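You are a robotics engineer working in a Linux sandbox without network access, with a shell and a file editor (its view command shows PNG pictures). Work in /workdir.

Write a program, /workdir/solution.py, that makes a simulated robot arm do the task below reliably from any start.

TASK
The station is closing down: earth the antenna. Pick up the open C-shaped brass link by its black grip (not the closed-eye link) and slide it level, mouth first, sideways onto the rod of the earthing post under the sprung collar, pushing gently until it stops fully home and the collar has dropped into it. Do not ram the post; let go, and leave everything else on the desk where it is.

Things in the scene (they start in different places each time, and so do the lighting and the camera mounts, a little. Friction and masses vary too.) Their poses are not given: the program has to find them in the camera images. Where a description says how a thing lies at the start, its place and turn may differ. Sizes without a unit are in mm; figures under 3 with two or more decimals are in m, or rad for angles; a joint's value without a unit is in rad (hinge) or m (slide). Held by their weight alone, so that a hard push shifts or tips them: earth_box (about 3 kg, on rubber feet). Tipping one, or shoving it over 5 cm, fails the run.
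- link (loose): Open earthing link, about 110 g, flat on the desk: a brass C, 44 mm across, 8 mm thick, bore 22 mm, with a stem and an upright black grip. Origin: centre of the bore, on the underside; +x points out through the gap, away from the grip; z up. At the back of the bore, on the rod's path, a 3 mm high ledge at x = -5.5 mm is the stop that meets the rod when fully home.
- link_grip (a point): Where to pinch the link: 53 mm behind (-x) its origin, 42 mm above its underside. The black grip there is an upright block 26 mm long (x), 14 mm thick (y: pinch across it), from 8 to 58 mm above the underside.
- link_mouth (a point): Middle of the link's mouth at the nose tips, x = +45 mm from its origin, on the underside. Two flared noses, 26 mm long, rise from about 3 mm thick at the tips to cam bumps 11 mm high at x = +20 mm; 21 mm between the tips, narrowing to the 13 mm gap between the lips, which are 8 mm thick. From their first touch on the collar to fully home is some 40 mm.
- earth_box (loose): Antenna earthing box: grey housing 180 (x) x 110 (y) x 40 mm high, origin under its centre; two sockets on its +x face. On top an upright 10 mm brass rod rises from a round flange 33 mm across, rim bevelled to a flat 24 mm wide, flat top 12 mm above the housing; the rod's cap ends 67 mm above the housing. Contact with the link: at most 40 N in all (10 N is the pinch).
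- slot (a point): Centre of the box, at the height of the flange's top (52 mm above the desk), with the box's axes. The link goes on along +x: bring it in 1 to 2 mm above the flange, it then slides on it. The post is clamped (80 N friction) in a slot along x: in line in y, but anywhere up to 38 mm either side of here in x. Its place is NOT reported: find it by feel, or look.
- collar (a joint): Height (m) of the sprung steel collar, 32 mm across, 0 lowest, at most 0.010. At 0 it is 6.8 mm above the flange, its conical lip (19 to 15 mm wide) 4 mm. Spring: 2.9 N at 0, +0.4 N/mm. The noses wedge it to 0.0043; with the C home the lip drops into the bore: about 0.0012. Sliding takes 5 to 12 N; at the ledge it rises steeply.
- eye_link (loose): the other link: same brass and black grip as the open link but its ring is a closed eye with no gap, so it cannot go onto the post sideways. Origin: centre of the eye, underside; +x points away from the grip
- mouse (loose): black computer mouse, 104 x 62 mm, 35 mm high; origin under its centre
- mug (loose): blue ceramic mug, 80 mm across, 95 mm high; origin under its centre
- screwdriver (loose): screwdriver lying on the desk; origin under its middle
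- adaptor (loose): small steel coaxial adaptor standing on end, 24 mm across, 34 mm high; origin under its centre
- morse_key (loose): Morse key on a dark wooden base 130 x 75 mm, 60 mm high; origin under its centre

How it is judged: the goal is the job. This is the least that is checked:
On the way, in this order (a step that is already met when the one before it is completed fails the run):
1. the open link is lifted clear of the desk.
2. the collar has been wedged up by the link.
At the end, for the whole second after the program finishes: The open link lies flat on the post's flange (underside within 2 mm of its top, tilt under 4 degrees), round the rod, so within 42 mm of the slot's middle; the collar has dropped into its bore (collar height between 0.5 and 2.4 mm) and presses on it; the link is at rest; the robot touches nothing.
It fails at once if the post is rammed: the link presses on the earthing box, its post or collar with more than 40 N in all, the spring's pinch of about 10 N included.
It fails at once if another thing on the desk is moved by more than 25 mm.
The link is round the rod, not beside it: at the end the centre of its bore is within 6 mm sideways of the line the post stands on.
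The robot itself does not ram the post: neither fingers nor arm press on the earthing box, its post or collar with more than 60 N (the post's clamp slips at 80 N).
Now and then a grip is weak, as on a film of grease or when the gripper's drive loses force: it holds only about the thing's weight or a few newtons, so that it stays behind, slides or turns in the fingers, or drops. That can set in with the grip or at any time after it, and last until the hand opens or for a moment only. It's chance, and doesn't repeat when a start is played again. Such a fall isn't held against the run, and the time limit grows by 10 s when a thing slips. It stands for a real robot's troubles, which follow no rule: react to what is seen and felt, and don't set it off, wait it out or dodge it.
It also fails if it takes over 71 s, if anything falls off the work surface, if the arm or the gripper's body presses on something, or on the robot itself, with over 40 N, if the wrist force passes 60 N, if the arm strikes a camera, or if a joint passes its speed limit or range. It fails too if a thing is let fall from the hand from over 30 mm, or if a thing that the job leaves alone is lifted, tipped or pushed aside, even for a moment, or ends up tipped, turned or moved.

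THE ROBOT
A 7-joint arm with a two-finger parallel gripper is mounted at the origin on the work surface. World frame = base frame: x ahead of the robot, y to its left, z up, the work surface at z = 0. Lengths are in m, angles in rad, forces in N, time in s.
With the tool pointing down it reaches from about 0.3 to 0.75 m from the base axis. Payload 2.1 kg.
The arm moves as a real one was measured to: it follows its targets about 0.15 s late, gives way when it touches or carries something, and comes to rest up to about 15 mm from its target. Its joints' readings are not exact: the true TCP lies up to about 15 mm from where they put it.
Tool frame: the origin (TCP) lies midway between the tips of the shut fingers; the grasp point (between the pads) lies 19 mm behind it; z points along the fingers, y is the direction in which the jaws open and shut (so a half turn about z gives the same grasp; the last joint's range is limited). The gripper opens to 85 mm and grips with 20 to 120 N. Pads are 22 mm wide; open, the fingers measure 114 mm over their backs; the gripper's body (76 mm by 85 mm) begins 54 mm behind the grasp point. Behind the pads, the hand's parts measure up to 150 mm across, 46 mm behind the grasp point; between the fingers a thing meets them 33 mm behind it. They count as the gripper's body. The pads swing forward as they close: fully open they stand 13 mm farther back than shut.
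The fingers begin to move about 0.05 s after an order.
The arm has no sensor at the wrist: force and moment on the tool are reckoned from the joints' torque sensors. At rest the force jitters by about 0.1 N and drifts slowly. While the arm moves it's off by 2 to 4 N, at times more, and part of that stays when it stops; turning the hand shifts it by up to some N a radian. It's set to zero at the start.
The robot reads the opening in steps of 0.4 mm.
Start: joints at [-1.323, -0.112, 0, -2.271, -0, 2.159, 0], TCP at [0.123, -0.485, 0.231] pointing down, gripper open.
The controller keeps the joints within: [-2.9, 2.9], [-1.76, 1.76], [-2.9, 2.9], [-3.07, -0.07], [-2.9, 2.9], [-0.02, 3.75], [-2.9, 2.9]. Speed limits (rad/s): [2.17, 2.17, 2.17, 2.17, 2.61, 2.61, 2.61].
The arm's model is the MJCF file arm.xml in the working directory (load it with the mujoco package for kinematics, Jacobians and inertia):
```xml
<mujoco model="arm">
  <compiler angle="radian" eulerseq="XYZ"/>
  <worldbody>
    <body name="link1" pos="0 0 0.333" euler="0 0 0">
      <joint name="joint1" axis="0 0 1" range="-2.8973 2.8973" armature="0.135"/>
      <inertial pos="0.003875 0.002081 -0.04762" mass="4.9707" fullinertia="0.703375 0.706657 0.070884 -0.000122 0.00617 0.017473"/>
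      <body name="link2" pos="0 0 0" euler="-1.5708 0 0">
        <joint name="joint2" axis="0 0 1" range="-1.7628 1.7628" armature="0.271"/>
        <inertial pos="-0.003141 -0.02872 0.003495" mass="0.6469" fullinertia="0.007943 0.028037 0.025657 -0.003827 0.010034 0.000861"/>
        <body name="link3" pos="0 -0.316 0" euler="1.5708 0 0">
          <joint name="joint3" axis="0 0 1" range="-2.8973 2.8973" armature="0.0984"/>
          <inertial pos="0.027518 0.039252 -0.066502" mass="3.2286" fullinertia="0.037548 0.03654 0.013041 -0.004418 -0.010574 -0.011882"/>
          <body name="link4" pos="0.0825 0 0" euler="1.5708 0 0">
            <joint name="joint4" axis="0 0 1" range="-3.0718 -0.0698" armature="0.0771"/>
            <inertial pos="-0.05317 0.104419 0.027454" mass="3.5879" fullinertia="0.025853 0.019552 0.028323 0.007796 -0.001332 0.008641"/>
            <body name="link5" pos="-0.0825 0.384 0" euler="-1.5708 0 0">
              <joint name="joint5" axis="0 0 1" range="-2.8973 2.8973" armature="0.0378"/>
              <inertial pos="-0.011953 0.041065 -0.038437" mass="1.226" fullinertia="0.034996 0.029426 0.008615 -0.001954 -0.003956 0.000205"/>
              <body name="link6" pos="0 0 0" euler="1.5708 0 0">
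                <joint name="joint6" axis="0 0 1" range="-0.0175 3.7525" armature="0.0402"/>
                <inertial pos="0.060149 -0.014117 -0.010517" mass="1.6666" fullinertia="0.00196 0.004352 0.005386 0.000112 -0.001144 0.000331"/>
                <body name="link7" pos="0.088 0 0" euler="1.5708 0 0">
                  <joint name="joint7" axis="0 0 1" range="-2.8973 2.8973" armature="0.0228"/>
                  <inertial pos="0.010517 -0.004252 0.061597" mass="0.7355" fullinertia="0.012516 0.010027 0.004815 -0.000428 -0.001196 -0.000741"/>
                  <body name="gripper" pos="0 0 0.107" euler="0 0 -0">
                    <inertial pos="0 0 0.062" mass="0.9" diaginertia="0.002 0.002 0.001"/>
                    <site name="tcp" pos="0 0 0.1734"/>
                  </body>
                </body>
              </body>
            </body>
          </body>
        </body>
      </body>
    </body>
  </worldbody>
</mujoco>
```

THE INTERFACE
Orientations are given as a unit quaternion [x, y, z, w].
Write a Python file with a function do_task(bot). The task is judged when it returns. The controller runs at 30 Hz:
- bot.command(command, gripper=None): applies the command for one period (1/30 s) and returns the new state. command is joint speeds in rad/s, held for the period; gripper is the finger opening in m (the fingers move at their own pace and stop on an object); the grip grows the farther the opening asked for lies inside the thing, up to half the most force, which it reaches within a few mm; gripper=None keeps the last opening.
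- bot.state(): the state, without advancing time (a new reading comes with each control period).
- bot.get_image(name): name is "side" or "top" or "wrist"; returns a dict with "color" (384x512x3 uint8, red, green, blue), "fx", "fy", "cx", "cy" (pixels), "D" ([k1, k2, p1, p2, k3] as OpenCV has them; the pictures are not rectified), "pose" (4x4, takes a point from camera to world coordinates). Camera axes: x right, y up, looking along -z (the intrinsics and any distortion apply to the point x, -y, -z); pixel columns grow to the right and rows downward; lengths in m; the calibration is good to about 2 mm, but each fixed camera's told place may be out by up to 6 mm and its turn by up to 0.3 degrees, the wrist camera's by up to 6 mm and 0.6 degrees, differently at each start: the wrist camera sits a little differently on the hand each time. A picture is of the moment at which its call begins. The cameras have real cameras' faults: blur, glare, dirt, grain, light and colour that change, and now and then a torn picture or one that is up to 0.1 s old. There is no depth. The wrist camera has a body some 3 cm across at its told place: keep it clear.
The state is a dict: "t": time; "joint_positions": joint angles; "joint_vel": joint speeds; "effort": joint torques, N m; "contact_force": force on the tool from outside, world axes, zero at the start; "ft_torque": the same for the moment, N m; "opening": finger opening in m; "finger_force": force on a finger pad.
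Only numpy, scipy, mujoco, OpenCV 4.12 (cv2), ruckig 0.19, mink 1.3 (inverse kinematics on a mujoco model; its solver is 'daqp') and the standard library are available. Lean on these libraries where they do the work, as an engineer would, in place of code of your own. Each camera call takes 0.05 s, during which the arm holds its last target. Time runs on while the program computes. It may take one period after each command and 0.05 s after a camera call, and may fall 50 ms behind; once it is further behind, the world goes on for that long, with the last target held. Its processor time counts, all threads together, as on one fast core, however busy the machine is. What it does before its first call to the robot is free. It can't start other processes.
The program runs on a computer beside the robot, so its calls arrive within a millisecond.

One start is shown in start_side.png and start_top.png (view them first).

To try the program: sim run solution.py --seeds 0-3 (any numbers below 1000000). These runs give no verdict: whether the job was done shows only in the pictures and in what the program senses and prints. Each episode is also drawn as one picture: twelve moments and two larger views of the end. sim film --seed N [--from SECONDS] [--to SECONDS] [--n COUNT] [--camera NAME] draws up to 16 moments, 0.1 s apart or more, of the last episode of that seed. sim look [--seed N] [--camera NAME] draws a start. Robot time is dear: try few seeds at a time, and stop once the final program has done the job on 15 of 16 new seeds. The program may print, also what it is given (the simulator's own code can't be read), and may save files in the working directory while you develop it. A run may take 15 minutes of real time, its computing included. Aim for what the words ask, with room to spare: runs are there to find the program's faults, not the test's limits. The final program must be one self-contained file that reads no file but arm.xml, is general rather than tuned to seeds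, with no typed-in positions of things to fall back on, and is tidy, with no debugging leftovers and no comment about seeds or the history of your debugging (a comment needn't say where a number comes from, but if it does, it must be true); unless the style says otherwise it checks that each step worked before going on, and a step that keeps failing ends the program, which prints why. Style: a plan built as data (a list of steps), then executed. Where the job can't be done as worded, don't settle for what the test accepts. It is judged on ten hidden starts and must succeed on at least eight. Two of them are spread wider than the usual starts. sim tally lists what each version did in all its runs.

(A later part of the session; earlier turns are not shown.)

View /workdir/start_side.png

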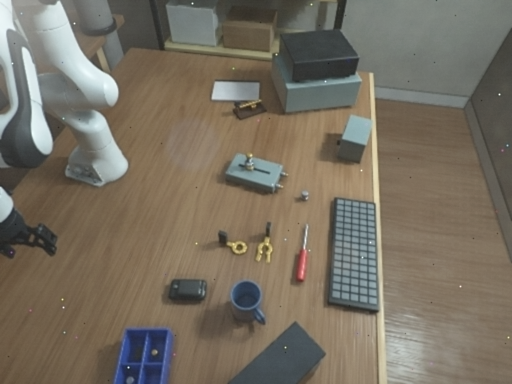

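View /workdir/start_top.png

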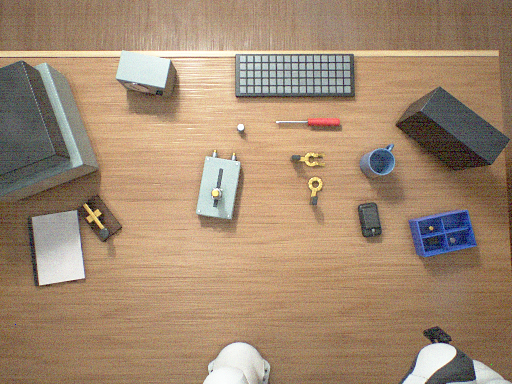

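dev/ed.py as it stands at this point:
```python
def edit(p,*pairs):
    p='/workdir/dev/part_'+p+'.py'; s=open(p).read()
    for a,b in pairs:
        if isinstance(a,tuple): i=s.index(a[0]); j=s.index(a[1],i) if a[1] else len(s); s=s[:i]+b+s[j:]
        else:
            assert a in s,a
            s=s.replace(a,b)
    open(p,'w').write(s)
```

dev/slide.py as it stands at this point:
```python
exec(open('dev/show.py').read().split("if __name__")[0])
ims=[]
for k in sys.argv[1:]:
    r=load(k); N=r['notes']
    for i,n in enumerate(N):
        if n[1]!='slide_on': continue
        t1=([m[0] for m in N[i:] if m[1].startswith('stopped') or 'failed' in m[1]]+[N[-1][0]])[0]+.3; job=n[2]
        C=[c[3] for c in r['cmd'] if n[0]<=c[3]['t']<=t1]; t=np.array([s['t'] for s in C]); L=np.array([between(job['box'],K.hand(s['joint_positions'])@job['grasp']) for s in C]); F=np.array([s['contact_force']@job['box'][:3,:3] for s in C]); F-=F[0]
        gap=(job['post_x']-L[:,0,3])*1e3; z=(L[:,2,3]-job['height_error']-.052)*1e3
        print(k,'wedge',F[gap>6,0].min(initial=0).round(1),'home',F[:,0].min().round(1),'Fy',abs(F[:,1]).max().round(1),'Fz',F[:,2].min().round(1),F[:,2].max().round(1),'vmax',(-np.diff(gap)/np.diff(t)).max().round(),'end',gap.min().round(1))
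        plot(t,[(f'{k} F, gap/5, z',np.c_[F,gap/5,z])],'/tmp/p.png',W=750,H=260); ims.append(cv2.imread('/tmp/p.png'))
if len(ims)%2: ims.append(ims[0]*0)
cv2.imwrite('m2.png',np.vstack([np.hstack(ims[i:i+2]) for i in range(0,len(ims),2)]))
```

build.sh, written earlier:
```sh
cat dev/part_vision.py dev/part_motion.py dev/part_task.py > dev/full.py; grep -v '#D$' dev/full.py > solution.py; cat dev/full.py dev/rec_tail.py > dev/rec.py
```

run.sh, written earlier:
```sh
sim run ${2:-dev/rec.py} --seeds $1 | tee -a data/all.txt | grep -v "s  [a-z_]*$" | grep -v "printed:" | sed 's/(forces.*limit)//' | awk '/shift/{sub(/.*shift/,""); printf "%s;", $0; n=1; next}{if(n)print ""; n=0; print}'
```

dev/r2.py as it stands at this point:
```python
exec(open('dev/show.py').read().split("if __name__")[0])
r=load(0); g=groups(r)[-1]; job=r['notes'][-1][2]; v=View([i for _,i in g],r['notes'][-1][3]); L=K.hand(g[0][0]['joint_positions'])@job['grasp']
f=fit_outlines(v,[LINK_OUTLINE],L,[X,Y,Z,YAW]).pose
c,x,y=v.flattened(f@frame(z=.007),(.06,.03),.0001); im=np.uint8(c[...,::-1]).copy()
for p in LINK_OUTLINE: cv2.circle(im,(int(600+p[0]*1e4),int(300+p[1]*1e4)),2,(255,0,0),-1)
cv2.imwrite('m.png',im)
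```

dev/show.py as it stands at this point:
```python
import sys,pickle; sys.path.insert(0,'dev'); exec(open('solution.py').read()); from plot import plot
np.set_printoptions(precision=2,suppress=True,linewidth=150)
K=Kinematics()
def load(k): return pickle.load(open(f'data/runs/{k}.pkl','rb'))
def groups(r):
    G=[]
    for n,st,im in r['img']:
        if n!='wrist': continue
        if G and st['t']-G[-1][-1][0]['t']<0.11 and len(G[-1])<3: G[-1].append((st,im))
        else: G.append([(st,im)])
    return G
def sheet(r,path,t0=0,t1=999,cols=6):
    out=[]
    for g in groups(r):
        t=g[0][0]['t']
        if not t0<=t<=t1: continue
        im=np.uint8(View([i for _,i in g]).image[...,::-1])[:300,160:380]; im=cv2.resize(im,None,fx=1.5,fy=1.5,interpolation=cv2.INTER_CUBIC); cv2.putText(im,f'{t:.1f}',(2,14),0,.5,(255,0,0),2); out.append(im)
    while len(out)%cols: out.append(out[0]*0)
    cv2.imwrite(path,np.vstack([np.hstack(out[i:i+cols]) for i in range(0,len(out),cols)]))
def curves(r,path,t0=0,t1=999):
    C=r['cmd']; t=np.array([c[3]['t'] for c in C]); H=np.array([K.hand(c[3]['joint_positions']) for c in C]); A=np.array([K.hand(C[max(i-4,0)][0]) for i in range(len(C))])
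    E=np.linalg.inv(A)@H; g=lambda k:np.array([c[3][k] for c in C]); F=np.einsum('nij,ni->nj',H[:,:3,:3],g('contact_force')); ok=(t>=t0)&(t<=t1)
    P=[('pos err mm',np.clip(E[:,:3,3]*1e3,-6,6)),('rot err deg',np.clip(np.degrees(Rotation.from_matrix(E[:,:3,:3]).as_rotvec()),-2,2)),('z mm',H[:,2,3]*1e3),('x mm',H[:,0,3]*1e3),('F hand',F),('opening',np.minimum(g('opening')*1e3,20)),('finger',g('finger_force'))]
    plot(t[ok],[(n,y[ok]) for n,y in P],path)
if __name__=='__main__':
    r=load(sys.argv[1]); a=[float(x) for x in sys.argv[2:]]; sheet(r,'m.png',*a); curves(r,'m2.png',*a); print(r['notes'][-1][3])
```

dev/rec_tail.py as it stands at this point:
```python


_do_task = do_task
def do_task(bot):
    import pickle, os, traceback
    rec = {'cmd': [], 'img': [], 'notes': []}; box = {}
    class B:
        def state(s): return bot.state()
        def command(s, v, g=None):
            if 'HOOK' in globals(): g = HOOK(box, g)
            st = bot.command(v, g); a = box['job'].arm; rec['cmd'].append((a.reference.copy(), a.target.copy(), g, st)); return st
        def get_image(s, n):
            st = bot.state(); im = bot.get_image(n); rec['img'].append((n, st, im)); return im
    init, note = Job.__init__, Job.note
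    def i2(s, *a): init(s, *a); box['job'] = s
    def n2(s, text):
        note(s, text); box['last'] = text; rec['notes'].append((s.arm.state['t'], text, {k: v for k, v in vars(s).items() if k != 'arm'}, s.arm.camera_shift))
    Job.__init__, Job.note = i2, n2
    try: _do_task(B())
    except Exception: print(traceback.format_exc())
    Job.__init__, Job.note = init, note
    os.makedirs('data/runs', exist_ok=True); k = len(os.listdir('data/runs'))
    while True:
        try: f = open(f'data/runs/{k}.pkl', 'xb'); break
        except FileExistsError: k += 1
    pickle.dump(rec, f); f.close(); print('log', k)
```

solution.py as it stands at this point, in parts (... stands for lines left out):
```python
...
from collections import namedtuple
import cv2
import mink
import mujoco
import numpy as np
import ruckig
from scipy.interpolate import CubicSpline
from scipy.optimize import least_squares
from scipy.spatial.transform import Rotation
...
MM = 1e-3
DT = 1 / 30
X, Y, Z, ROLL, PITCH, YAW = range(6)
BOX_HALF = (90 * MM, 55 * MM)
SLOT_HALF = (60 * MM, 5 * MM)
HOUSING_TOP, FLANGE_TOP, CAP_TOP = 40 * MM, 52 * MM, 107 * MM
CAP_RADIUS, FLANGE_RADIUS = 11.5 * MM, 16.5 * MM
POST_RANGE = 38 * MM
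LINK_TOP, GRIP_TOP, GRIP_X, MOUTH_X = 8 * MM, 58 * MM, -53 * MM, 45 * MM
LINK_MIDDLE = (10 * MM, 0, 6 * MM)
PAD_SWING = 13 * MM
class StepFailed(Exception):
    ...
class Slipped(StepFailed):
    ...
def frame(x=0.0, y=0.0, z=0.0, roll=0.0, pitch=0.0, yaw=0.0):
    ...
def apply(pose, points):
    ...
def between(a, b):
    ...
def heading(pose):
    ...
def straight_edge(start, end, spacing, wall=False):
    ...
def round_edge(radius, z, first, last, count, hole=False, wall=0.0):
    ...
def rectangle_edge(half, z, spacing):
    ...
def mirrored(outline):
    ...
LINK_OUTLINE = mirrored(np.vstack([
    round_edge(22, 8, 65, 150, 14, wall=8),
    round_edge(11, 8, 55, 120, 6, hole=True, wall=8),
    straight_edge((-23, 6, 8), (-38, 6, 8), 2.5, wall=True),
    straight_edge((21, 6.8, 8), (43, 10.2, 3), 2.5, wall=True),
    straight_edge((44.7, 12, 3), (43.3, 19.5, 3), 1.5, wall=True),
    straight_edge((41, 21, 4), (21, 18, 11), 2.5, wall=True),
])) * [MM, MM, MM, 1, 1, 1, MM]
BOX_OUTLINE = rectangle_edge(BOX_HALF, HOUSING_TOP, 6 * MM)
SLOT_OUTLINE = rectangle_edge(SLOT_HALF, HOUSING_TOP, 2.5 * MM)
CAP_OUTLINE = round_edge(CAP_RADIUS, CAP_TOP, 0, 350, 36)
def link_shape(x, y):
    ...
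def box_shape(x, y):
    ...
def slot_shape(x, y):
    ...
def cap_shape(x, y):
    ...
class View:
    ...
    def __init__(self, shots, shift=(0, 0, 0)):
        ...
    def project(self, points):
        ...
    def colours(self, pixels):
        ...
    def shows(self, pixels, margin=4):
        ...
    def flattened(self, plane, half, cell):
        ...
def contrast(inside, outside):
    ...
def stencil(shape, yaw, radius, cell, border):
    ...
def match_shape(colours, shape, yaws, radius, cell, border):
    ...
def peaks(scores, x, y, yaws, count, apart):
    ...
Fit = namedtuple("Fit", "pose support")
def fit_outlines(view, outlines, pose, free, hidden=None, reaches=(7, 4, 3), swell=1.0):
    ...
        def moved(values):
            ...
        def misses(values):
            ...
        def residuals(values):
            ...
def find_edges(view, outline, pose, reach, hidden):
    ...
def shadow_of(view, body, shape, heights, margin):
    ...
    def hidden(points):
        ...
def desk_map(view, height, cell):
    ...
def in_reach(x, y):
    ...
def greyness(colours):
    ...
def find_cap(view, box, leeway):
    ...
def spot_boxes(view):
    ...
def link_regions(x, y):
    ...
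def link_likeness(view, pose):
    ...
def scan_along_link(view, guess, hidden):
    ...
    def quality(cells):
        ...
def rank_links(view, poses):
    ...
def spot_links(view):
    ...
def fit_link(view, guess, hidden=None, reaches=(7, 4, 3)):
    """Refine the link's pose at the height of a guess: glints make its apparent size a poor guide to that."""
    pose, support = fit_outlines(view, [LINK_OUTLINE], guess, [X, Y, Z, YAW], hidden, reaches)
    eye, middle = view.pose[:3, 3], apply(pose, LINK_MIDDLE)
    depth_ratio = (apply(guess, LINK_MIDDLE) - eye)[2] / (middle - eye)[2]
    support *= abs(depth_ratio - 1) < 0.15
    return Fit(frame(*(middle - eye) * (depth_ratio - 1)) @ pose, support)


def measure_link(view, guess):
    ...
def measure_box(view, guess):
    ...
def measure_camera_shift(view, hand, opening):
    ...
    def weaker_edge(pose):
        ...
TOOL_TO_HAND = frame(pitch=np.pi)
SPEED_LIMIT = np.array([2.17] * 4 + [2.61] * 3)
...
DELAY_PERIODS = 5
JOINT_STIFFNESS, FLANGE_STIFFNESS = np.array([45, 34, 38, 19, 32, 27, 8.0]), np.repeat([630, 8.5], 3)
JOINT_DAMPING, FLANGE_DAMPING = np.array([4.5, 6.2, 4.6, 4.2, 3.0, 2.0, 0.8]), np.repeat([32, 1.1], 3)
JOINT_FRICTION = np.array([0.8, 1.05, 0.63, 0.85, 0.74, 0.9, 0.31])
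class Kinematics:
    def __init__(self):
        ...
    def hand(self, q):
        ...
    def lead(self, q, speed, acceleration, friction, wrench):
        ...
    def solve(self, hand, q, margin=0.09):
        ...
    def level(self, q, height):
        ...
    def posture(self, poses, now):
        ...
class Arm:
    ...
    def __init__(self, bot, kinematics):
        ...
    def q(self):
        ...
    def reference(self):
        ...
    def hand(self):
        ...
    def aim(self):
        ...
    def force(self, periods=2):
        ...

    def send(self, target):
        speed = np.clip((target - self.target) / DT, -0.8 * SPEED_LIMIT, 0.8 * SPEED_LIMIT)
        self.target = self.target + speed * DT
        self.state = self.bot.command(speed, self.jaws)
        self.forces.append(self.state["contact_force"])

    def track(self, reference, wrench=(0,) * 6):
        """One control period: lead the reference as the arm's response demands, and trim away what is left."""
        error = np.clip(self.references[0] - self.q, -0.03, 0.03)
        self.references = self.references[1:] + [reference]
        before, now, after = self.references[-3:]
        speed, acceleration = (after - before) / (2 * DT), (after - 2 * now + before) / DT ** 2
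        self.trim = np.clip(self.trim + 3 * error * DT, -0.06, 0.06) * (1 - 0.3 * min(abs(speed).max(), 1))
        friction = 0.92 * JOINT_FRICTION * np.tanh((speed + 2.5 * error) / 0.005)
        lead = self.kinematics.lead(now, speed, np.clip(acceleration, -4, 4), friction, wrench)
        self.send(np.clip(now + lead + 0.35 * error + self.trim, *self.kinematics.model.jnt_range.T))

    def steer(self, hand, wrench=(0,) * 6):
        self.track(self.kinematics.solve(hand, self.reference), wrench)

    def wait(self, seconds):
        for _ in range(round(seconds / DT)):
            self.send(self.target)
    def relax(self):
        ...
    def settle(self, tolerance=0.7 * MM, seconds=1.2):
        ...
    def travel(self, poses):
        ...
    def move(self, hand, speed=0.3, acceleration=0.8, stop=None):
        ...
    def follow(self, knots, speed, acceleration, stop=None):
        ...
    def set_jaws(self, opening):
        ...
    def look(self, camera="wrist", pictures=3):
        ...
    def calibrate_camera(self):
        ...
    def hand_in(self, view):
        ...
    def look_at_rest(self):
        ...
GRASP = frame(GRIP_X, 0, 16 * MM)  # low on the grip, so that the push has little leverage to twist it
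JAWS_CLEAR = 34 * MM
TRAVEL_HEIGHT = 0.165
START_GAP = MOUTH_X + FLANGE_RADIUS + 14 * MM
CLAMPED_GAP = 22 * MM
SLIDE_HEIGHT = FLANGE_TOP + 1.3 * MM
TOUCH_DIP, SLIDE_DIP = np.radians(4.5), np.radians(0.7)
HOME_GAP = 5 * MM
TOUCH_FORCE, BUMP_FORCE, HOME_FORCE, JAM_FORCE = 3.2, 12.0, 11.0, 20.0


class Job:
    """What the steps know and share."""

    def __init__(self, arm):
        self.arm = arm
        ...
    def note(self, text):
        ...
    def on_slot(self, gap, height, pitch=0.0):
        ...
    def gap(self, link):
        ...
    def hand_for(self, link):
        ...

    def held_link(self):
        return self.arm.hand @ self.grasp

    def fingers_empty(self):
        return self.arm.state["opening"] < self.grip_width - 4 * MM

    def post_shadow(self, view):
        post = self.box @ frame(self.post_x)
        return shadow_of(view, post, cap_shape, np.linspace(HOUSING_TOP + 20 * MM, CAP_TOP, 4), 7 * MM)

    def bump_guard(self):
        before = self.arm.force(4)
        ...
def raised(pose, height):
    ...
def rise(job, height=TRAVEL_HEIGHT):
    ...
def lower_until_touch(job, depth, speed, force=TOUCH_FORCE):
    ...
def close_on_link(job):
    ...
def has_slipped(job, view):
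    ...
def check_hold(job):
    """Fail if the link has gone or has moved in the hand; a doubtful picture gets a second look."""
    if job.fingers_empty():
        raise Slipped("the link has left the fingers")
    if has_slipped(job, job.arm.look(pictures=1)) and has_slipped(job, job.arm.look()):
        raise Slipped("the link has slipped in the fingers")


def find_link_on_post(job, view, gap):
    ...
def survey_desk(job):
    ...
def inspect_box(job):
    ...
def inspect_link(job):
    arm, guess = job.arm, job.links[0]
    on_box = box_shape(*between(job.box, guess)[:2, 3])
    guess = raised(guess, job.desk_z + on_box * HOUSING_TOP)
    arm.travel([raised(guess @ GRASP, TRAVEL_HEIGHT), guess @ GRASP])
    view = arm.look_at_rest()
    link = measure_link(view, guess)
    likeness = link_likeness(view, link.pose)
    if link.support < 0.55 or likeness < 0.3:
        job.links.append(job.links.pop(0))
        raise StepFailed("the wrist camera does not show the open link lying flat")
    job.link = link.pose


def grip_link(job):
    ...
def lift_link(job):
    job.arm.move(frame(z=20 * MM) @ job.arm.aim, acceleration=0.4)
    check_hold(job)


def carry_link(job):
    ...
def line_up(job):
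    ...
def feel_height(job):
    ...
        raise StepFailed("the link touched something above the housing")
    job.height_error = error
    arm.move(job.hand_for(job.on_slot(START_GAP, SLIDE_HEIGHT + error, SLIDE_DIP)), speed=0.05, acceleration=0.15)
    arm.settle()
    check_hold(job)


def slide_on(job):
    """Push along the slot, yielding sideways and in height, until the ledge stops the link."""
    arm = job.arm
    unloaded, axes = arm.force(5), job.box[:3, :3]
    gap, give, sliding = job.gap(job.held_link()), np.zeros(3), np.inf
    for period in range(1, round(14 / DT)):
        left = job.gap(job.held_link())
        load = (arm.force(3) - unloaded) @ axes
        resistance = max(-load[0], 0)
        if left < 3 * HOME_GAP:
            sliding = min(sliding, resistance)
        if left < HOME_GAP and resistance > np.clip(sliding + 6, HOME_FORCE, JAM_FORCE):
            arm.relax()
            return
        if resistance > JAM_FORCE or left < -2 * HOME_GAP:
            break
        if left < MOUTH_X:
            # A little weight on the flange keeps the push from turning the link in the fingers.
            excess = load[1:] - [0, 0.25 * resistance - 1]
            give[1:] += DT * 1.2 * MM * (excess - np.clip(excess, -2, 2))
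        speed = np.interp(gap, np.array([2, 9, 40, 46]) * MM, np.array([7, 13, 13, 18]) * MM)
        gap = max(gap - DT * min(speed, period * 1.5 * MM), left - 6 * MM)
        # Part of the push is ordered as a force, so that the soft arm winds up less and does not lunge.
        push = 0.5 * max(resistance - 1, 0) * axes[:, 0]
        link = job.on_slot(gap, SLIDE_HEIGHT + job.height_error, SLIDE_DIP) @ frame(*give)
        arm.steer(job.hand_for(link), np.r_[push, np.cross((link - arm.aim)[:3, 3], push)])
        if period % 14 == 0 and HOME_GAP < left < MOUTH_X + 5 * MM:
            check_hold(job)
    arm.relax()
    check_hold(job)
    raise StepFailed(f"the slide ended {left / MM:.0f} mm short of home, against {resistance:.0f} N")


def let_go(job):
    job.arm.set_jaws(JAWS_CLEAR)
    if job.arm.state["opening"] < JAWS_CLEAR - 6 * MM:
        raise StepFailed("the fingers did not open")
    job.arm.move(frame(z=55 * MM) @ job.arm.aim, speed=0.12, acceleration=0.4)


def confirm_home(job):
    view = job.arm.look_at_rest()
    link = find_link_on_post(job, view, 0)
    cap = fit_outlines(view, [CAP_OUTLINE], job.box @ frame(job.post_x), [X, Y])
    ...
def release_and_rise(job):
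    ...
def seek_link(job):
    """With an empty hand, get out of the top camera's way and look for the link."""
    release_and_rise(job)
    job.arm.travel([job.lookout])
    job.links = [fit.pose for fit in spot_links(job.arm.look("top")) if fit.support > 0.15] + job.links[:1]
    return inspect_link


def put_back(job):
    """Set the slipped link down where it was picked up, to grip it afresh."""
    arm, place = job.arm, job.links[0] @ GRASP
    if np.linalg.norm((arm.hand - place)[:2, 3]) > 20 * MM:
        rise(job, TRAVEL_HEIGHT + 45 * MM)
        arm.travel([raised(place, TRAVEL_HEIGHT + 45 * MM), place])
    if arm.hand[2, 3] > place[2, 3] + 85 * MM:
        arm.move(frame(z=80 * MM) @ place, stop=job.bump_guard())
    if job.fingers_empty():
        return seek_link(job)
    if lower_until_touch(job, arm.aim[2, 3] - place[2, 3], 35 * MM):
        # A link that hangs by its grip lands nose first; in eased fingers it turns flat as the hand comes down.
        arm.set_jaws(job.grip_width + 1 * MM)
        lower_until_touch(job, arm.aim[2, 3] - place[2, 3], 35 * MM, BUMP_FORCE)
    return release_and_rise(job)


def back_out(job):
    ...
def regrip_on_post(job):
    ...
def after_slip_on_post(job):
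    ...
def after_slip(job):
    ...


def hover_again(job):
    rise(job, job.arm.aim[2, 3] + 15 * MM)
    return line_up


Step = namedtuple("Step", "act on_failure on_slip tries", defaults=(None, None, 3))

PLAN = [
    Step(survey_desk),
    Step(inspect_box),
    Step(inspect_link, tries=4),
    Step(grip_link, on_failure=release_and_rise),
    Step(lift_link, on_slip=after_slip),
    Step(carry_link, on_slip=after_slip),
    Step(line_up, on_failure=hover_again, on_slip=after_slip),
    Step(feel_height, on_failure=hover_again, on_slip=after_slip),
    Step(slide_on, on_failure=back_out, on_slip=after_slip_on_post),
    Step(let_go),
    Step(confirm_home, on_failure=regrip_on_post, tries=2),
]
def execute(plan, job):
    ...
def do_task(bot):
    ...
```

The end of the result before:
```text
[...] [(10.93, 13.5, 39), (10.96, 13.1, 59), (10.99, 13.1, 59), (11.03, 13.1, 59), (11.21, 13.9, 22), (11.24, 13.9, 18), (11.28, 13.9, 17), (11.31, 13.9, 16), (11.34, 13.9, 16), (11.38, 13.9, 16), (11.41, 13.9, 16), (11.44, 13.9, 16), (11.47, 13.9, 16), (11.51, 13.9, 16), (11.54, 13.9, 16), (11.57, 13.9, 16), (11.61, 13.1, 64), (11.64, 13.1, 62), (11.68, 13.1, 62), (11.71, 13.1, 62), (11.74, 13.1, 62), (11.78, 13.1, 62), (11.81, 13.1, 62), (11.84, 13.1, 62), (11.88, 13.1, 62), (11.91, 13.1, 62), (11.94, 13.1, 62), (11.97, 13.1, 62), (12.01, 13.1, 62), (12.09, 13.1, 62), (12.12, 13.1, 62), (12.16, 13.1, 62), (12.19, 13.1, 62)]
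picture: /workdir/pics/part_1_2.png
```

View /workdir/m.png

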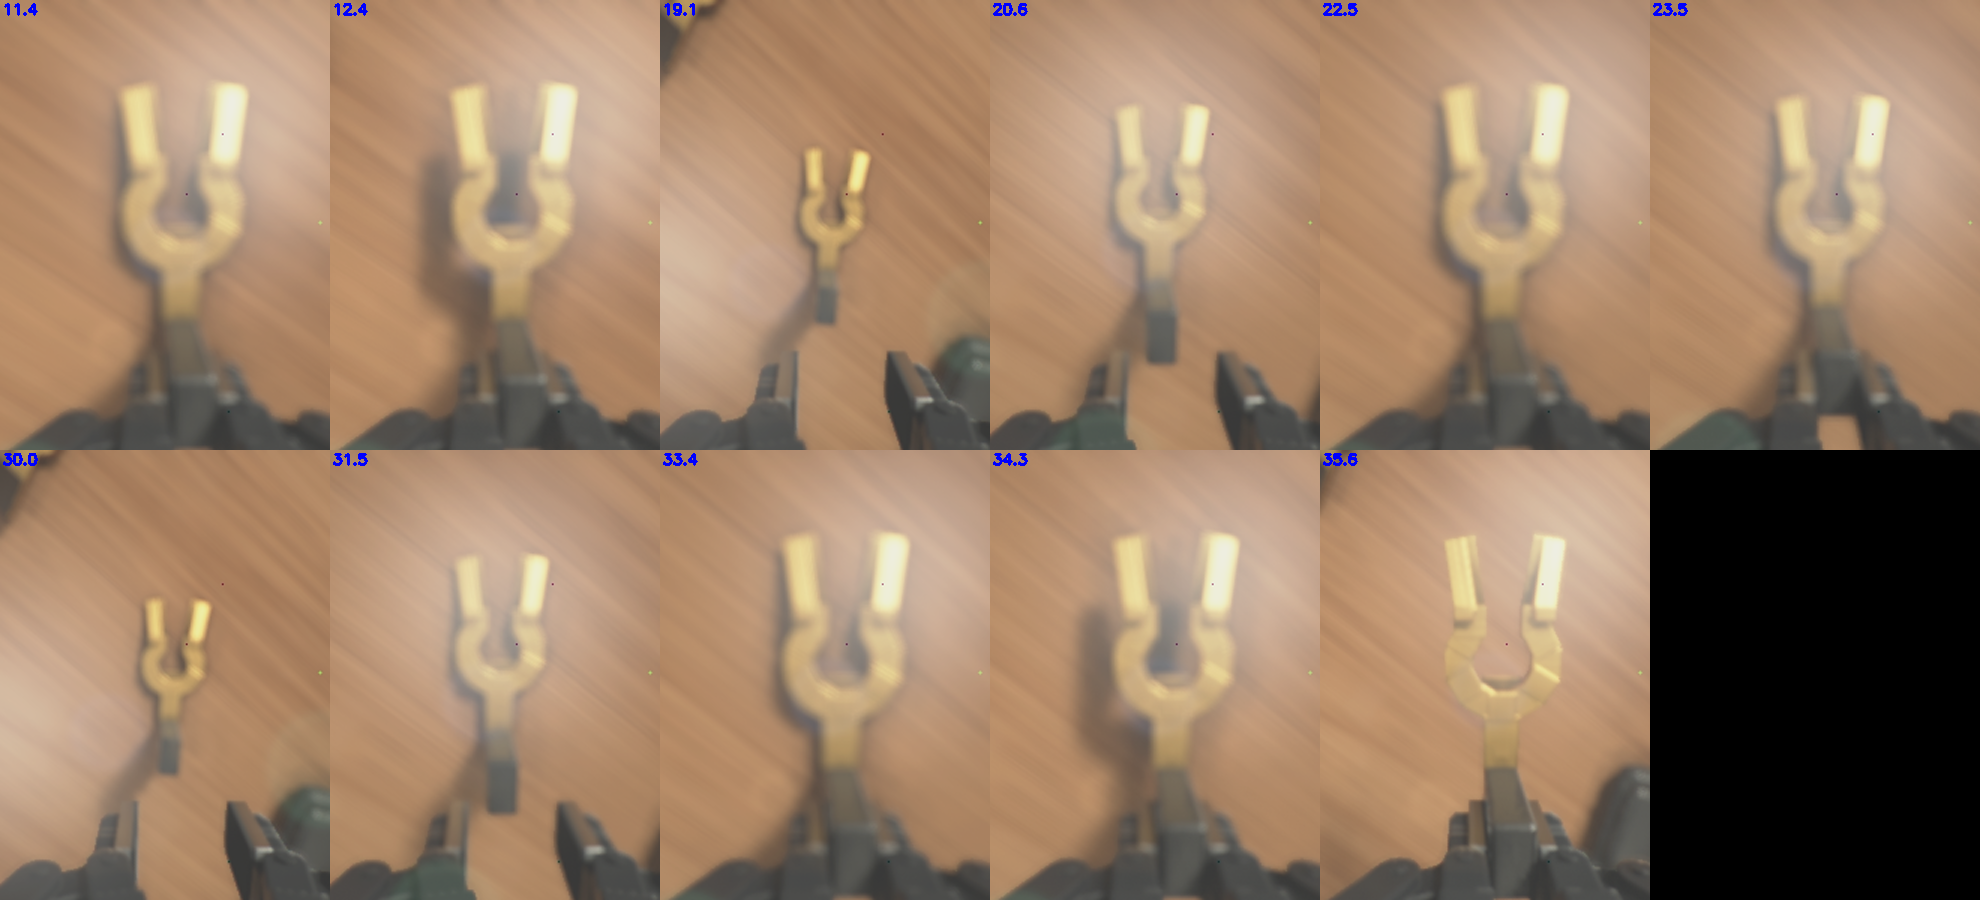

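```bash
cd /workdir; PYTHONPATH=dev python - <<'E'
from ed import edit
edit('motion',
('''    def track(self, reference, wrench=(0,) * 6):
        """One control period: lead the reference as the arm's response demands, and trim away what is left."""''',
'''    def track(self, reference, wrench=(0,) * 6, excused=0.0):
        """One control period: lead the reference as the arm's response demands, and trim away the error left.

        `wrench` is to be exerted at the TCP; `excused` is a part of the joints' error not to be trimmed away.
        """'''),
("self.trim = np.clip(self.trim + 3 * error * DT, -0.06, 0.06) * (1 - 0.3 * min(abs(speed).max(), 1))",
 "self.trim = np.clip(self.trim + 3 * (error - excused) * DT, -0.06, 0.06)\n        self.trim *= 1 - 0.3 * min(abs(speed).max(), 1)"),
(("    def steer(","    def wait("),'''    def steer(self, hand):
        self.track(self.kinematics.solve(hand, self.reference))

    def lag_along(self, direction):
        return (self.kinematics.hand(self.references[0]) - self.hand)[:3, 3] @ direction

    def press(self, hand, direction, force, point):
        """Steer the hand while exerting a force at a point; lag along the force's direction is let be."""
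        reference = self.kinematics.solve(hand, self.reference)
        behind = self.kinematics.solve(frame(*direction * -self.lag_along(direction)) @ hand, reference)
        self.track(reference, np.r_[force, np.cross(point - hand[:3, 3], force)], reference - behind)

'''))
edit('vision',("support *= abs(depth_ratio - 1) < 0.15","support *= abs(depth_ratio - 1) < 0.13"))
edit('task',
("3.2, 12.0, 11.0, 20.0","3.2, 12.0, 11.0, 20.0\nWEAK_GRIP = 30.0"),
("    def post_shadow(",'''    def grip_weak(self):
        return self.arm.state["finger_force"] < WEAK_GRIP

    def post_shadow('''),
('''        raise Slipped("the link has left the fingers")
''','''        raise Slipped("the link has left the fingers")
    if job.grip_weak():
        raise Slipped("the grip has gone weak")
'''),
("job.arm.move(frame(z=20 * MM) @ job.arm.aim, acceleration=0.4)","job.arm.move(frame(z=28 * MM) @ job.arm.aim, acceleration=0.4, stop=job.grip_weak)"),
(("def slide_on","def let_go"),'''def slide_on(job):
    """Push along the slot, yielding sideways and in height, until the ledge stops the link.

    The push is ordered as a force that grows slowly while the link lags and is dropped when it breaks free.
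    """
    arm = job.arm
    unloaded, axes = arm.force(5), job.box[:3, :3]
    gap = left = job.gap(job.held_link())
    give, push, sliding = np.zeros(3), 0.0, np.inf
    for period in range(1, round(15 / DT)):
        left, before = job.gap(job.held_link()), left
        load, lag = (arm.force(3) - unloaded) @ axes, arm.lag_along(axes[:, 0])
        resistance = max(-load[0], 0)
        if left < 3 * HOME_GAP:
            sliding = min(sliding, resistance)
        if left < HOME_GAP and resistance > np.clip(sliding + 6, HOME_FORCE, JAM_FORCE):
            arm.relax()
            job.note(f"stopped {left / MM:.1f} give {(give / MM).round(1)} load {load.round(1)} push {push:.1f}")  #D
            return
        if resistance > JAM_FORCE or left < -2 * HOME_GAP or job.grip_weak():
            break
        push = np.clip(push + DT * np.clip(2.2 * lag / MM, -10, 6), -3, JAM_FORCE + 4)
        if before - left > 1.2 * MM:
            push = min(push, 3.0)
        if left < MOUTH_X:
            give[1:] += DT * 1.2 * MM * (load[1:] - np.clip(load[1:], [-2, -1.5], [2, 1.5]))
        speed = np.interp(left / MM, [3, 10, 38, 44], [7, 12, 12, 18]) * np.interp(lag / MM, [-5, -1, 1, 2.5], [3, 1, 1, 0])
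        gap -= DT * MM * min(speed, 1.5 * period)
        link = job.on_slot(gap, SLIDE_HEIGHT + job.height_error, SLIDE_DIP) @ frame(*give)
        arm.press(job.hand_for(link), axes[:, 0], push * axes[:, 0], link[:3, 3])
        if period % 14 == 0 and HOME_GAP < left < MOUTH_X + 5 * MM and push < 7:
            check_hold(job)
    arm.relax()
    job.note(f"stopped {left / MM:.1f} give {(give / MM).round(1)} load {load.round(1)}")  #D
    check_hold(job)
    raise StepFailed(f"the slide ended {left / MM:.0f} mm short of home, against {resistance:.0f} N")


'''),
('''    if job.fingers_empty():
        return seek_link(job)
    if lower''','''    if job.fingers_empty():
        return release_and_rise(job)
    if lower'''),
("arm.move(frame(z=80 * MM) @ place, stop=job.bump_guard())","arm.move(frame(z=80 * MM) @ place, speed=0.15, stop=job.bump_guard())"),
('''    job.links = [fit.pose for fit in spot_links(job.arm.look("top")) if fit.support > 0.15] + job.links[:1]
    return inspect_link
''','''    job.links = [fit.pose for fit in spot_links(job.arm.look("top")) if fit.support > 0.15]
    if not job.links:
        raise StepFailed("the top camera no longer shows the open link lying flat")
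    return inspect_link


def try_elsewhere(job):
    job.links.pop(0)
    return inspect_link if job.links else seek_link(job)
'''),
("        job.links.append(job.links.pop(0))\n",""),
("Step(inspect_link, tries=4)","Step(inspect_link, on_failure=try_elsewhere, tries=5)"),
("defaults=(None, None, 3)","defaults=(None, None, 4)"),
)
E
sh dev/build.sh; sh dev/run.sh 6,9,12,13; python dev/slide.py 10 11 12 13
```

View /workdir/m2.png

```text
seed 6: ran (32.41 s, 1.09 s of it while the program computed)
  peaks : {'wrist_N': 13.71, 'joint_speed': 0.62}
      3.9 s  box [0.5451 0.2273 0.0062] -0.078 0.93 post [ 0.0349 -0.0002  0.0007] 0.89 cam [-0.0031  0.0012 -0.0042]
      6.9 s  link [ 0.4764 -0.3417  0.0062] 2.562 0.86 0.81
      8.3 s  closer [ 0.1 -2.3 -0. ] 0.70
     10.2 s  grasp [ 0.0532 -0.0013 -0.0163] 0.034 0.77 width 0.0131
 [-0.1  0.3] 0.69; [0.2 1.4] 0.91; [0.4 1.5] 0.95; [0.4 1.3] 0.85;
     16.5 s  box again [-0.7  1.7  0. ] -0.002 0.89
     18.2 s  touch 0.6
 [-0.1 -0.1] 0.85; [ 0.5 -0. ] 0.71; [0.4 0.1] 0.84; [-0.1  0.2] 0.89; [0.3 0.1] 0.90; [-0.   0.2] 0.89; [0.5 0.2] 0.88; [-0.4  0.4] 0.83; [-0.5  0.5] 0.78; [-0.9  0.4] 0.70; [-1.3  0.4] 0.65;
     29.2 s  stopped -2.6 give [ 0.  -0.3 -0.6] load [-11.1  -1.7  -1.3] push 6.9
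     31.0 s  final [-0.6  1.4] 0.85 0.75
     31.0 s  done: the link is home on the post
    log 10
seed 9: ran (33.43 s, 1.4 s of it while the program computed)
  peaks : {'wrist_N': 10.22, 'joint_speed': 0.62}
      4.3 s  box [0.5635 0.2326 0.0025] 0.196 0.98 post [0.0139 0.0013 0.0002] 0.94 cam [-0.0037  0.0004 -0.0012]
      8.2 s  link [ 0.5108 -0.257   0.0025] 1.243 0.92 0.86
      9.7 s  closer [ 2.   0.3 -0. ] 0.92
     11.5 s  grasp [ 0.0548 -0.0005 -0.0162] 0.007 0.92 width 0.0131
 [-0.1 -0. ] 0.96; [-0.2 -0. ] 1.00; [-0.2 -0.1] 0.88; [ 0.1 -0. ] 0.79;
     18.1 s  box again [-6.9  4.2  0. ] 0.003 0.75
     20.0 s  touch -1.7
 [-0.  0.] 0.80; [0.1 0.1] 0.77; [0.1 0.1] 0.88; [0.1 0. ] 0.97; [-0.1  0. ] 0.95; [-0.1  0.1] 0.98; [-0.1  0.3] 0.93; [-0.3  0.2] 0.91; [-0.4  0.2] 0.79; [-0.8  0. ] 0.75;
     30.3 s  stopped -4.2 give [0.  0.1 0.7] load [-11.    0.4   1.5] push 7.1
     32.1 s  final [-0.1 -0.1] 0.76 0.89
     32.1 s  done: the link is home on the post
    log 11
seed 12: ran (48.73 s, 1.02 s of it while the program computed)
  peaks : {'wrist_N': 9.53, 'joint_speed': 0.62}
      3.8 s  box [0.6489 0.2231 0.0046] -0.225 0.98 post [-0.0133  0.      0.0002] 1.00 cam [-0.0009  0.001  -0.0034]
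      6.4 s  link [ 0.4916 -0.238   0.0046] 3.109 0.87 0.91
      7.9 s  closer [ 0.3 -3.1  0. ] 0.91
      9.8 s  grasp [ 0.0517 -0.0007 -0.0164] -0.003 0.87 width 0.0131
 [0.2 0.5] 0.91; [0.2 0.6] 1.00; [-5.   1.3] 0.87; [-5.   1.2] 0.87;
     14.2 s  carry_link failed: the link has slipped in the fingers
     23.6 s  link [ 0.4978 -0.2398  0.0046] 3.097 0.91 0.91
     25.0 s  closer [ 0.  -3.3 -0. ] 0.91
     26.9 s  grasp [ 0.0522 -0.0007 -0.0162] -0.006 0.89 width 0.0131
 [-0.1  0.5] 0.90; [-0.1  0.6] 0.99; [-0.1  0.2] 0.99; [-0.1  0.1] 0.81;
     32.9 s  box again [-1.6  2.2  0. ] 0.006 0.92
     34.9 s  touch -1.5
 [1.  0.3] 0.81; [1.1 0.5] 0.72; [0.9 0.5] 0.85; [0.9 0.5] 0.90; [0.7 0.5] 0.90; [0.7 0.6] 0.90; [0.7 0.5] 0.89; [1.2 0.5] 0.98; [1.2 0.6] 0.98; [1.3 0.5] 0.85; [0.7 0.1] 0.77; [0.8 0.1] 0.72;
     45.6 s  stopped -1.4 give [ 0.  -0.   1.9] load [-11.1  -2.1   1.1] push 6.3
     47.4 s  final [-0.6  0.1] 0.91 0.89
     47.4 s  done: the link is home on the post
    log 13
seed 13: ran (31.6 s, 1.08 s of it while the program computed)
  peaks : {'wrist_N': 12.23, 'joint_speed': 0.62}
      4.0 s  box [0.6713 0.2338 0.0064] -0.168 0.98 post [-0.034   0.001   0.0003] 1.00 cam [-0.0043  0.0008 -0.0026]
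      6.1 s  link [ 0.6359 -0.1118  0.0064] -1.850 0.94 0.93
      7.5 s  closer [-2.6 -0.8 -0. ] 0.93
      9.4 s  grasp [ 0.0512 -0.0005 -0.0167] 0.002 0.93 width 0.0135
 [0.1 0.4] 0.94; [0.1 0.6] 1.00; [0.4 0.4] 0.88; [0.4 0.4] 0.84;
     14.8 s  box again [-2.7  3.9  0. ] 0.008 0.93
     16.5 s  touch -1.2
 [-0.  0.] 0.84; [-0.4  0. ] 0.79; [-0.5  0. ] 0.87; [-0.5  0. ] 0.89; [-0.6  0. ] 0.89; [-0.6  0. ] 0.90; [0.4 0.2] 0.92; [0.4 0.2] 0.90; [0.3 0.3] 0.87; [0.3 0.4] 0.81; [-0.1 -0.1] 0.70;
     28.4 s  stopped -3.1 give [ 0.  -1.1  0.7] load [-11.2  -0.2  -1. ] push 9.2
     30.2 s  final [ 0.6 -0.7] 0.87 0.92
     30.2 s  done: the link is home on the post
    log 12
seed 6 drawn, picture: /workdir/pics/film_17_6.png
seed 9 drawn, picture: /workdir/pics/film_17_9.png
seed 12 drawn, picture: /workdir/pics/film_17_12.png
seed 13 drawn, picture: /workdir/pics/film_17_13.png
4 run
10 wedge -16.2 home -16.2 Fy 3.4 Fz -4.6 11.6 vmax 81.0 end -2.7
11 wedge -12.4 home -12.4 Fy 2.6 Fz -3.4 9.0 vmax 50.0 end -4.3
12 wedge -12.1 home -12.1 Fy 3.8 Fz -4.0 6.7 vmax 79.0 end -3.2
13 wedge -12.9 home -12.9 Fy 2.3 Fz -3.0 4.1 vmax 55.0 end -1.5
```

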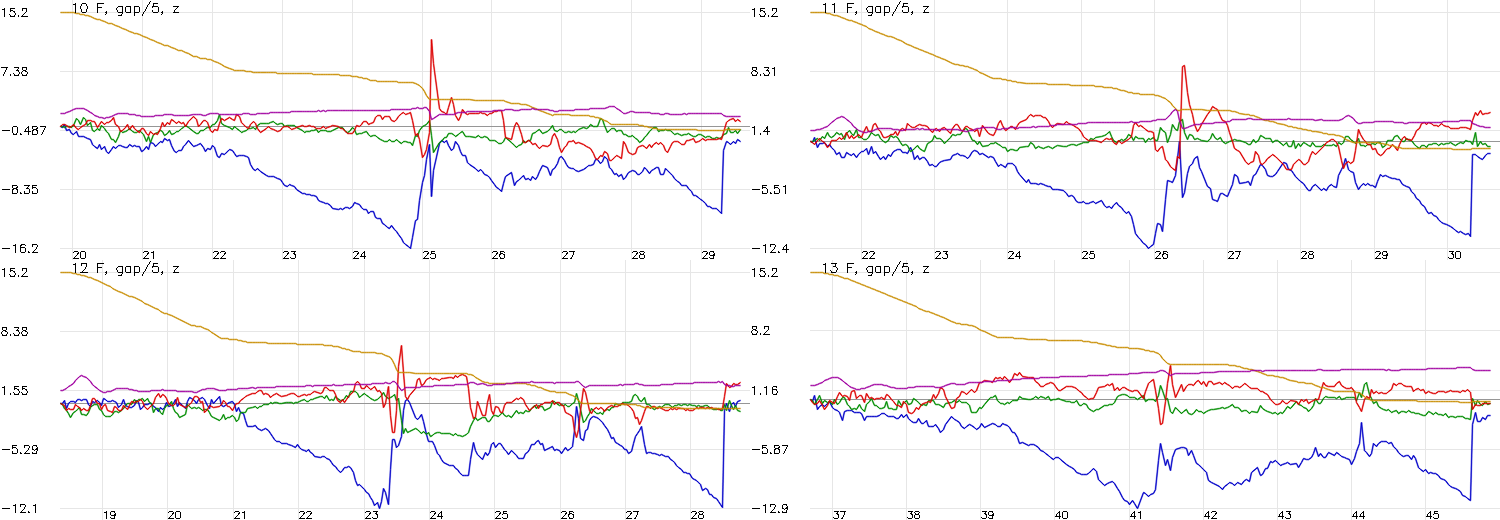

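```bash
cd /workdir; cat > dev/r5.py <<'E'
exec(open('dev/show.py').read().split("if __name__")[0])
out=[]
for k in sys.argv[1:]:
    r=load(k); N=r['notes']; i=[i for i,n in enumerate(N) if n[1].startswith('box again')][0]; old=N[i][2]['box']; new=N[i+1][2]['box']
    g=[g for g in groups(r) if g[0][0]['t']<N[i][0] and len(g)==3][-1]; v=View([i for _,i in g],N[i][3])
    im=cv2.resize(np.uint8(v.image[:260,140:400,::-1]),None,fx=2,fy=2,interpolation=cv2.INTER_CUBIC)
    for P,c in ((old,(0,0,255)),(new,(255,0,0))):
        for p in v.project(apply(P,np.vstack([BOX_OUTLINE,SLOT_OUTLINE])[:,:3])): cv2.circle(im,tuple(np.round((p-[140,0])*2+.5).astype(int)),1,c,-1)
    out.append(im)
cv2.imwrite('m.png',np.vstack([np.hstack(out[i:i+3]) for i in range(0,len(out),3)]))
E
python dev/r5.py 11 8 7 10 12 13; python - <<'E'
import pickle
r=pickle.load(open('data/runs/13.pkl','rb')); print([round(c[3]['finger_force']) for c in r['cmd'] if 11.8<c[3]['t']<14.3])
for n in r['notes']: print(round(n[0],1),n[1]) if 14<n[0]<24 else 0
E
```

View /workdir/m.png

```text
[60, 60, 60, 60, 60, 60, 60, 60, 60, 60, 60, 60, 60, 60, 60, 60, 60, 60, 60, 60, 60, 60, 60, 60, 60, 60, 60, 60, 60, 60, 60, 60, 18, 11, 65, 63, 63, 63, 63, 63, 63, 63, 63, 63, 63, 63, 63, 63, 63, 63, 63, 63, 63, 63, 63, 63, 63, 63, 63, 63, 63, 63, 63, 63, 63, 63, 63]
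14.1    shift [-5.   1.3] 0.87
14.2    shift [-5.   1.2] 0.87
14.2 carry_link failed: the link has slipped in the fingers
22.8 inspect_link
23.6 link [ 0.4978 -0.2398  0.0046] 3.097 0.91 0.91
23.6 grip_link
```

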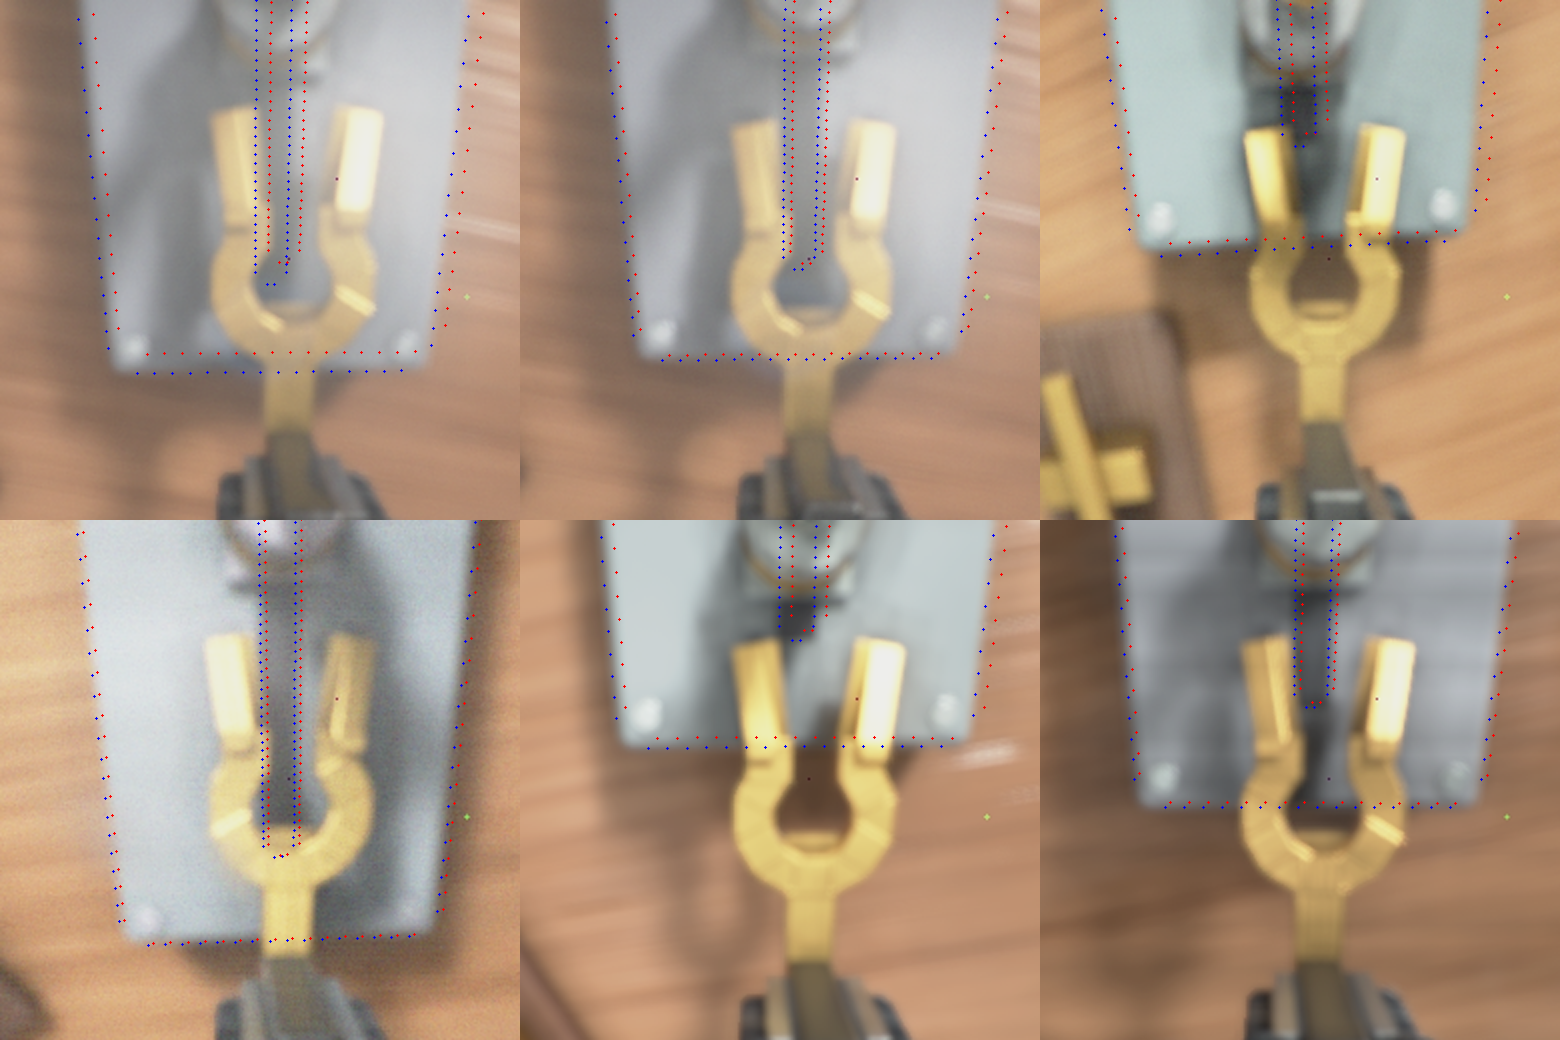

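```bash
cd /workdir; python - <<'E'
p='dev/rec_tail.py'; s=open(p).read()
s=s.replace("def state(s): return bot.state()","def state(s): return mask(bot.state())").replace("g, st)); return st","g, st)); return mask(st)")
s=s.replace("    class B:","    def mask(st): return dict(st, finger_force=59.0) if box.get('weak') and MASK else st\n    class B:")
open(p,'w').write(s)
E
cat > dev/mk.sh <<'E'
# name step condition mask
cat dev/rec.py > dev/h_$1.py; cat >> dev/h_$1.py <<X
MASK=$4
def HOOK(box,g):
    job=box['job']; last=box.get('last','')
    if not last.startswith((' ','box','touch','grasp')): box['step']=last
    if g==0.0 and not box.get('used') and box.get('step')=='$2' and ($3):
        box['used']=box['weak']=True; print('   >> weak at',job.arm.state['t'])
    if g!=0.0: box['weak']=False
    return ${5:-0.0137} if box.get('weak') else g
X
E
sh dev/build.sh
sh dev/mk.sh a slide_on "job.gap(job.held_link())<.036" True; sh dev/mk.sh b slide_on "job.gap(job.held_link())<.016" True; sh dev/mk.sh c feel_height True True
(sh dev/run.sh 14 dev/h_a.py; sh dev/run.sh 15 dev/h_b.py; sh dev/run.sh 16 dev/h_c.py)
```

```text
seed 14: ran (42.25 s, 0.92 s of it while the program computed)
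  peaks : {'wrist_N': 18.71, 'joint_speed': 0.62}
      3.9 s  box [0.6559 0.1724 0.0039] 0.224 0.98 post [0.0159 0.0011 0.0012] 1.00 cam [-0.0027  0.0001 -0.0005]
      7.5 s  link [ 0.4788 -0.179   0.0039] 1.766 0.91 0.91
      9.0 s  closer [ 1.9 -1.5  0. ] 0.93
     10.8 s  grasp [ 0.054  -0.001  -0.0165] 0.023 0.84 width 0.0131
 [ 0.6 -0.2] 0.87; [0.9 0.5] 0.96; [1.1 0.4] 0.90; [1.2 0.3] 0.90;
     17.8 s  box again [-1.4  1.6  0. ] 0.005 0.96
     19.3 s  touch 0.9
 [-0.  0.] 0.89; [0.2 0. ] 0.86; [ 0.3 -0. ] 0.99; [0.2 0. ] 0.98;
       >> weak at 24.3583
 [0.1 0.1] 1.00; [-0.2  0.6] 1.00; [-7.   0.9] 0.97; [-5.9  0.6] 0.98;
     27.1 s  slide_on failed: the link has slipped in the fingers
     28.8 s  grasp [ 0.0542  0.0001 -0.0158] 0.002 0.95 width 0.0131
 [0.  0.1] 0.85; [-0.   0.1] 0.94; [-0.1  0.1] 0.83; [-0.1  0.1] 0.79; [-0.   0.2] 0.79; [-0.4 -0.6] 0.61;
     32.5 s  stopped 5.0 give [ 0.  -0.   0.2] load [-13.1   0.2   2.4] push 8.6
     34.2 s  final [-6.7 -2.3] 0.84 0.86
     34.2 s  confirm_home failed: the link is not seen centred on the post
     36.4 s  grasp [ 0.0508 -0.0001 -0.0166] -0.010 0.76 width 0.0135
 [1.7 0.3] 0.78; [1.6 0.2] 0.81;
     39.1 s  stopped -0.5 give [ 0.  -0.2  0.3] load [-11.3  -1.9   2.6] push 7.5
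     40.9 s  final [-0.6 -1.9] 0.87 0.83
     40.9 s  done: the link is home on the post
    log 14
seed 14 drawn, picture: /workdir/pics/film_18_14.png
1 run
seed 15: ran (32.45 s, 1.15 s of it while the program computed)
  peaks : {'wrist_N': 12.2, 'joint_speed': 0.62}
      3.9 s  box [0.5574 0.2254 0.0046] -0.317 0.98 post [ 0.004  -0.0005  0.0007] 1.00 cam [ 0.0042  0.0011 -0.0036]
      6.9 s  link [ 0.5017 -0.118   0.0046] 2.424 0.98 0.93
      8.4 s  closer [ 2.6 -2.2  0. ] 0.97
     10.3 s  grasp [ 0.0546 -0.0003 -0.0163] -0.004 0.93 width 0.0131
 [0.3 0.1] 0.99; [-0. -0.] 0.94; [ 0.2 -0.2] 0.90; [ 0.4 -0.2] 0.90;
     16.7 s  box again [-1.5  1.7  0. ] 0.004 0.94
     18.1 s  touch 2.4
 [ 0. -0.] 0.89; [0.2 0. ] 0.88; [ 0.2 -0. ] 0.91; [ 0.  -0.1] 0.95; [-0.1 -0.1] 0.95; [-0.2 -0.1] 0.95; [-0.2 -0.1] 0.98; [ 0.2 -0.4] 0.89; [ 0.1 -0.1] 0.89;
       >> weak at 26.025
 [ 0.1 -0. ] 0.93; [-0.3  0.3] 0.85; [-0.5  0.3] 0.82;
     29.3 s  stopped -4.4 give [ 0.  -0.2  0.2] load [-11.1  -1.8   2.8] push 7.3
     31.1 s  final [0.5 2. ] 0.81 0.89
     31.1 s  done: the link is home on the post
    log 15
seed 15 drawn, picture: /workdir/pics/film_19_15.png
1 run
seed 16: ran (36.11 s, 1.21 s of it while the program computed)
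  peaks : {'wrist_N': 11.01, 'joint_speed': 0.62}
      4.2 s  box [0.6816 0.0245 0.0019] -0.108 0.97 post [0.0078 0.0013 0.0006] 0.92 cam [-0.0002  0.0009 -0.0029]
      8.5 s  link [ 0.464  -0.2528  0.0019] 0.279 0.86 0.92
     10.0 s  closer [2.  3.1 0. ] 0.78
     12.2 s  grasp [ 0.0545  0.0002 -0.0163] 0.012 0.79 width 0.0131
 [ 0.1 -0.1] 0.88; [-0.1  0.1] 0.87; [-0.1 -0. ] 0.91; [ 0. -0.] 0.90;
     20.0 s  box again [-0.6  2.5  0. ] 0.005 0.90
       >> weak at 20.0167
     22.7 s  touch -9.7
 [ 2.7 -1.4] 0.79; [ 2.2 -1.3] 0.75; [ 2.7 -1.1] 0.92; [ 2.7 -1. ] 0.94; [ 2.  -0.9] 1.00; [ 1.6 -1. ] 0.98; [ 2.  -0.7] 0.91; [ 2.3 -0.6] 0.91; [-0.1 -0.4] 0.86; [ 1.2 -0.6] 0.88; [ 1.3 -0.5] 0.81; [ 1.3 -1. ] 0.73;
     33.0 s  stopped -1.9 give [0.  0.  7.1] load [-11.1  -0.2   3.6] push 6.0
     34.7 s  final [ 0.2 -1.7] 0.89 0.64
     34.7 s  done: the link is home on the post
    log 16
seed 16 drawn, picture: /workdir/pics/film_20_16.png
1 run
```

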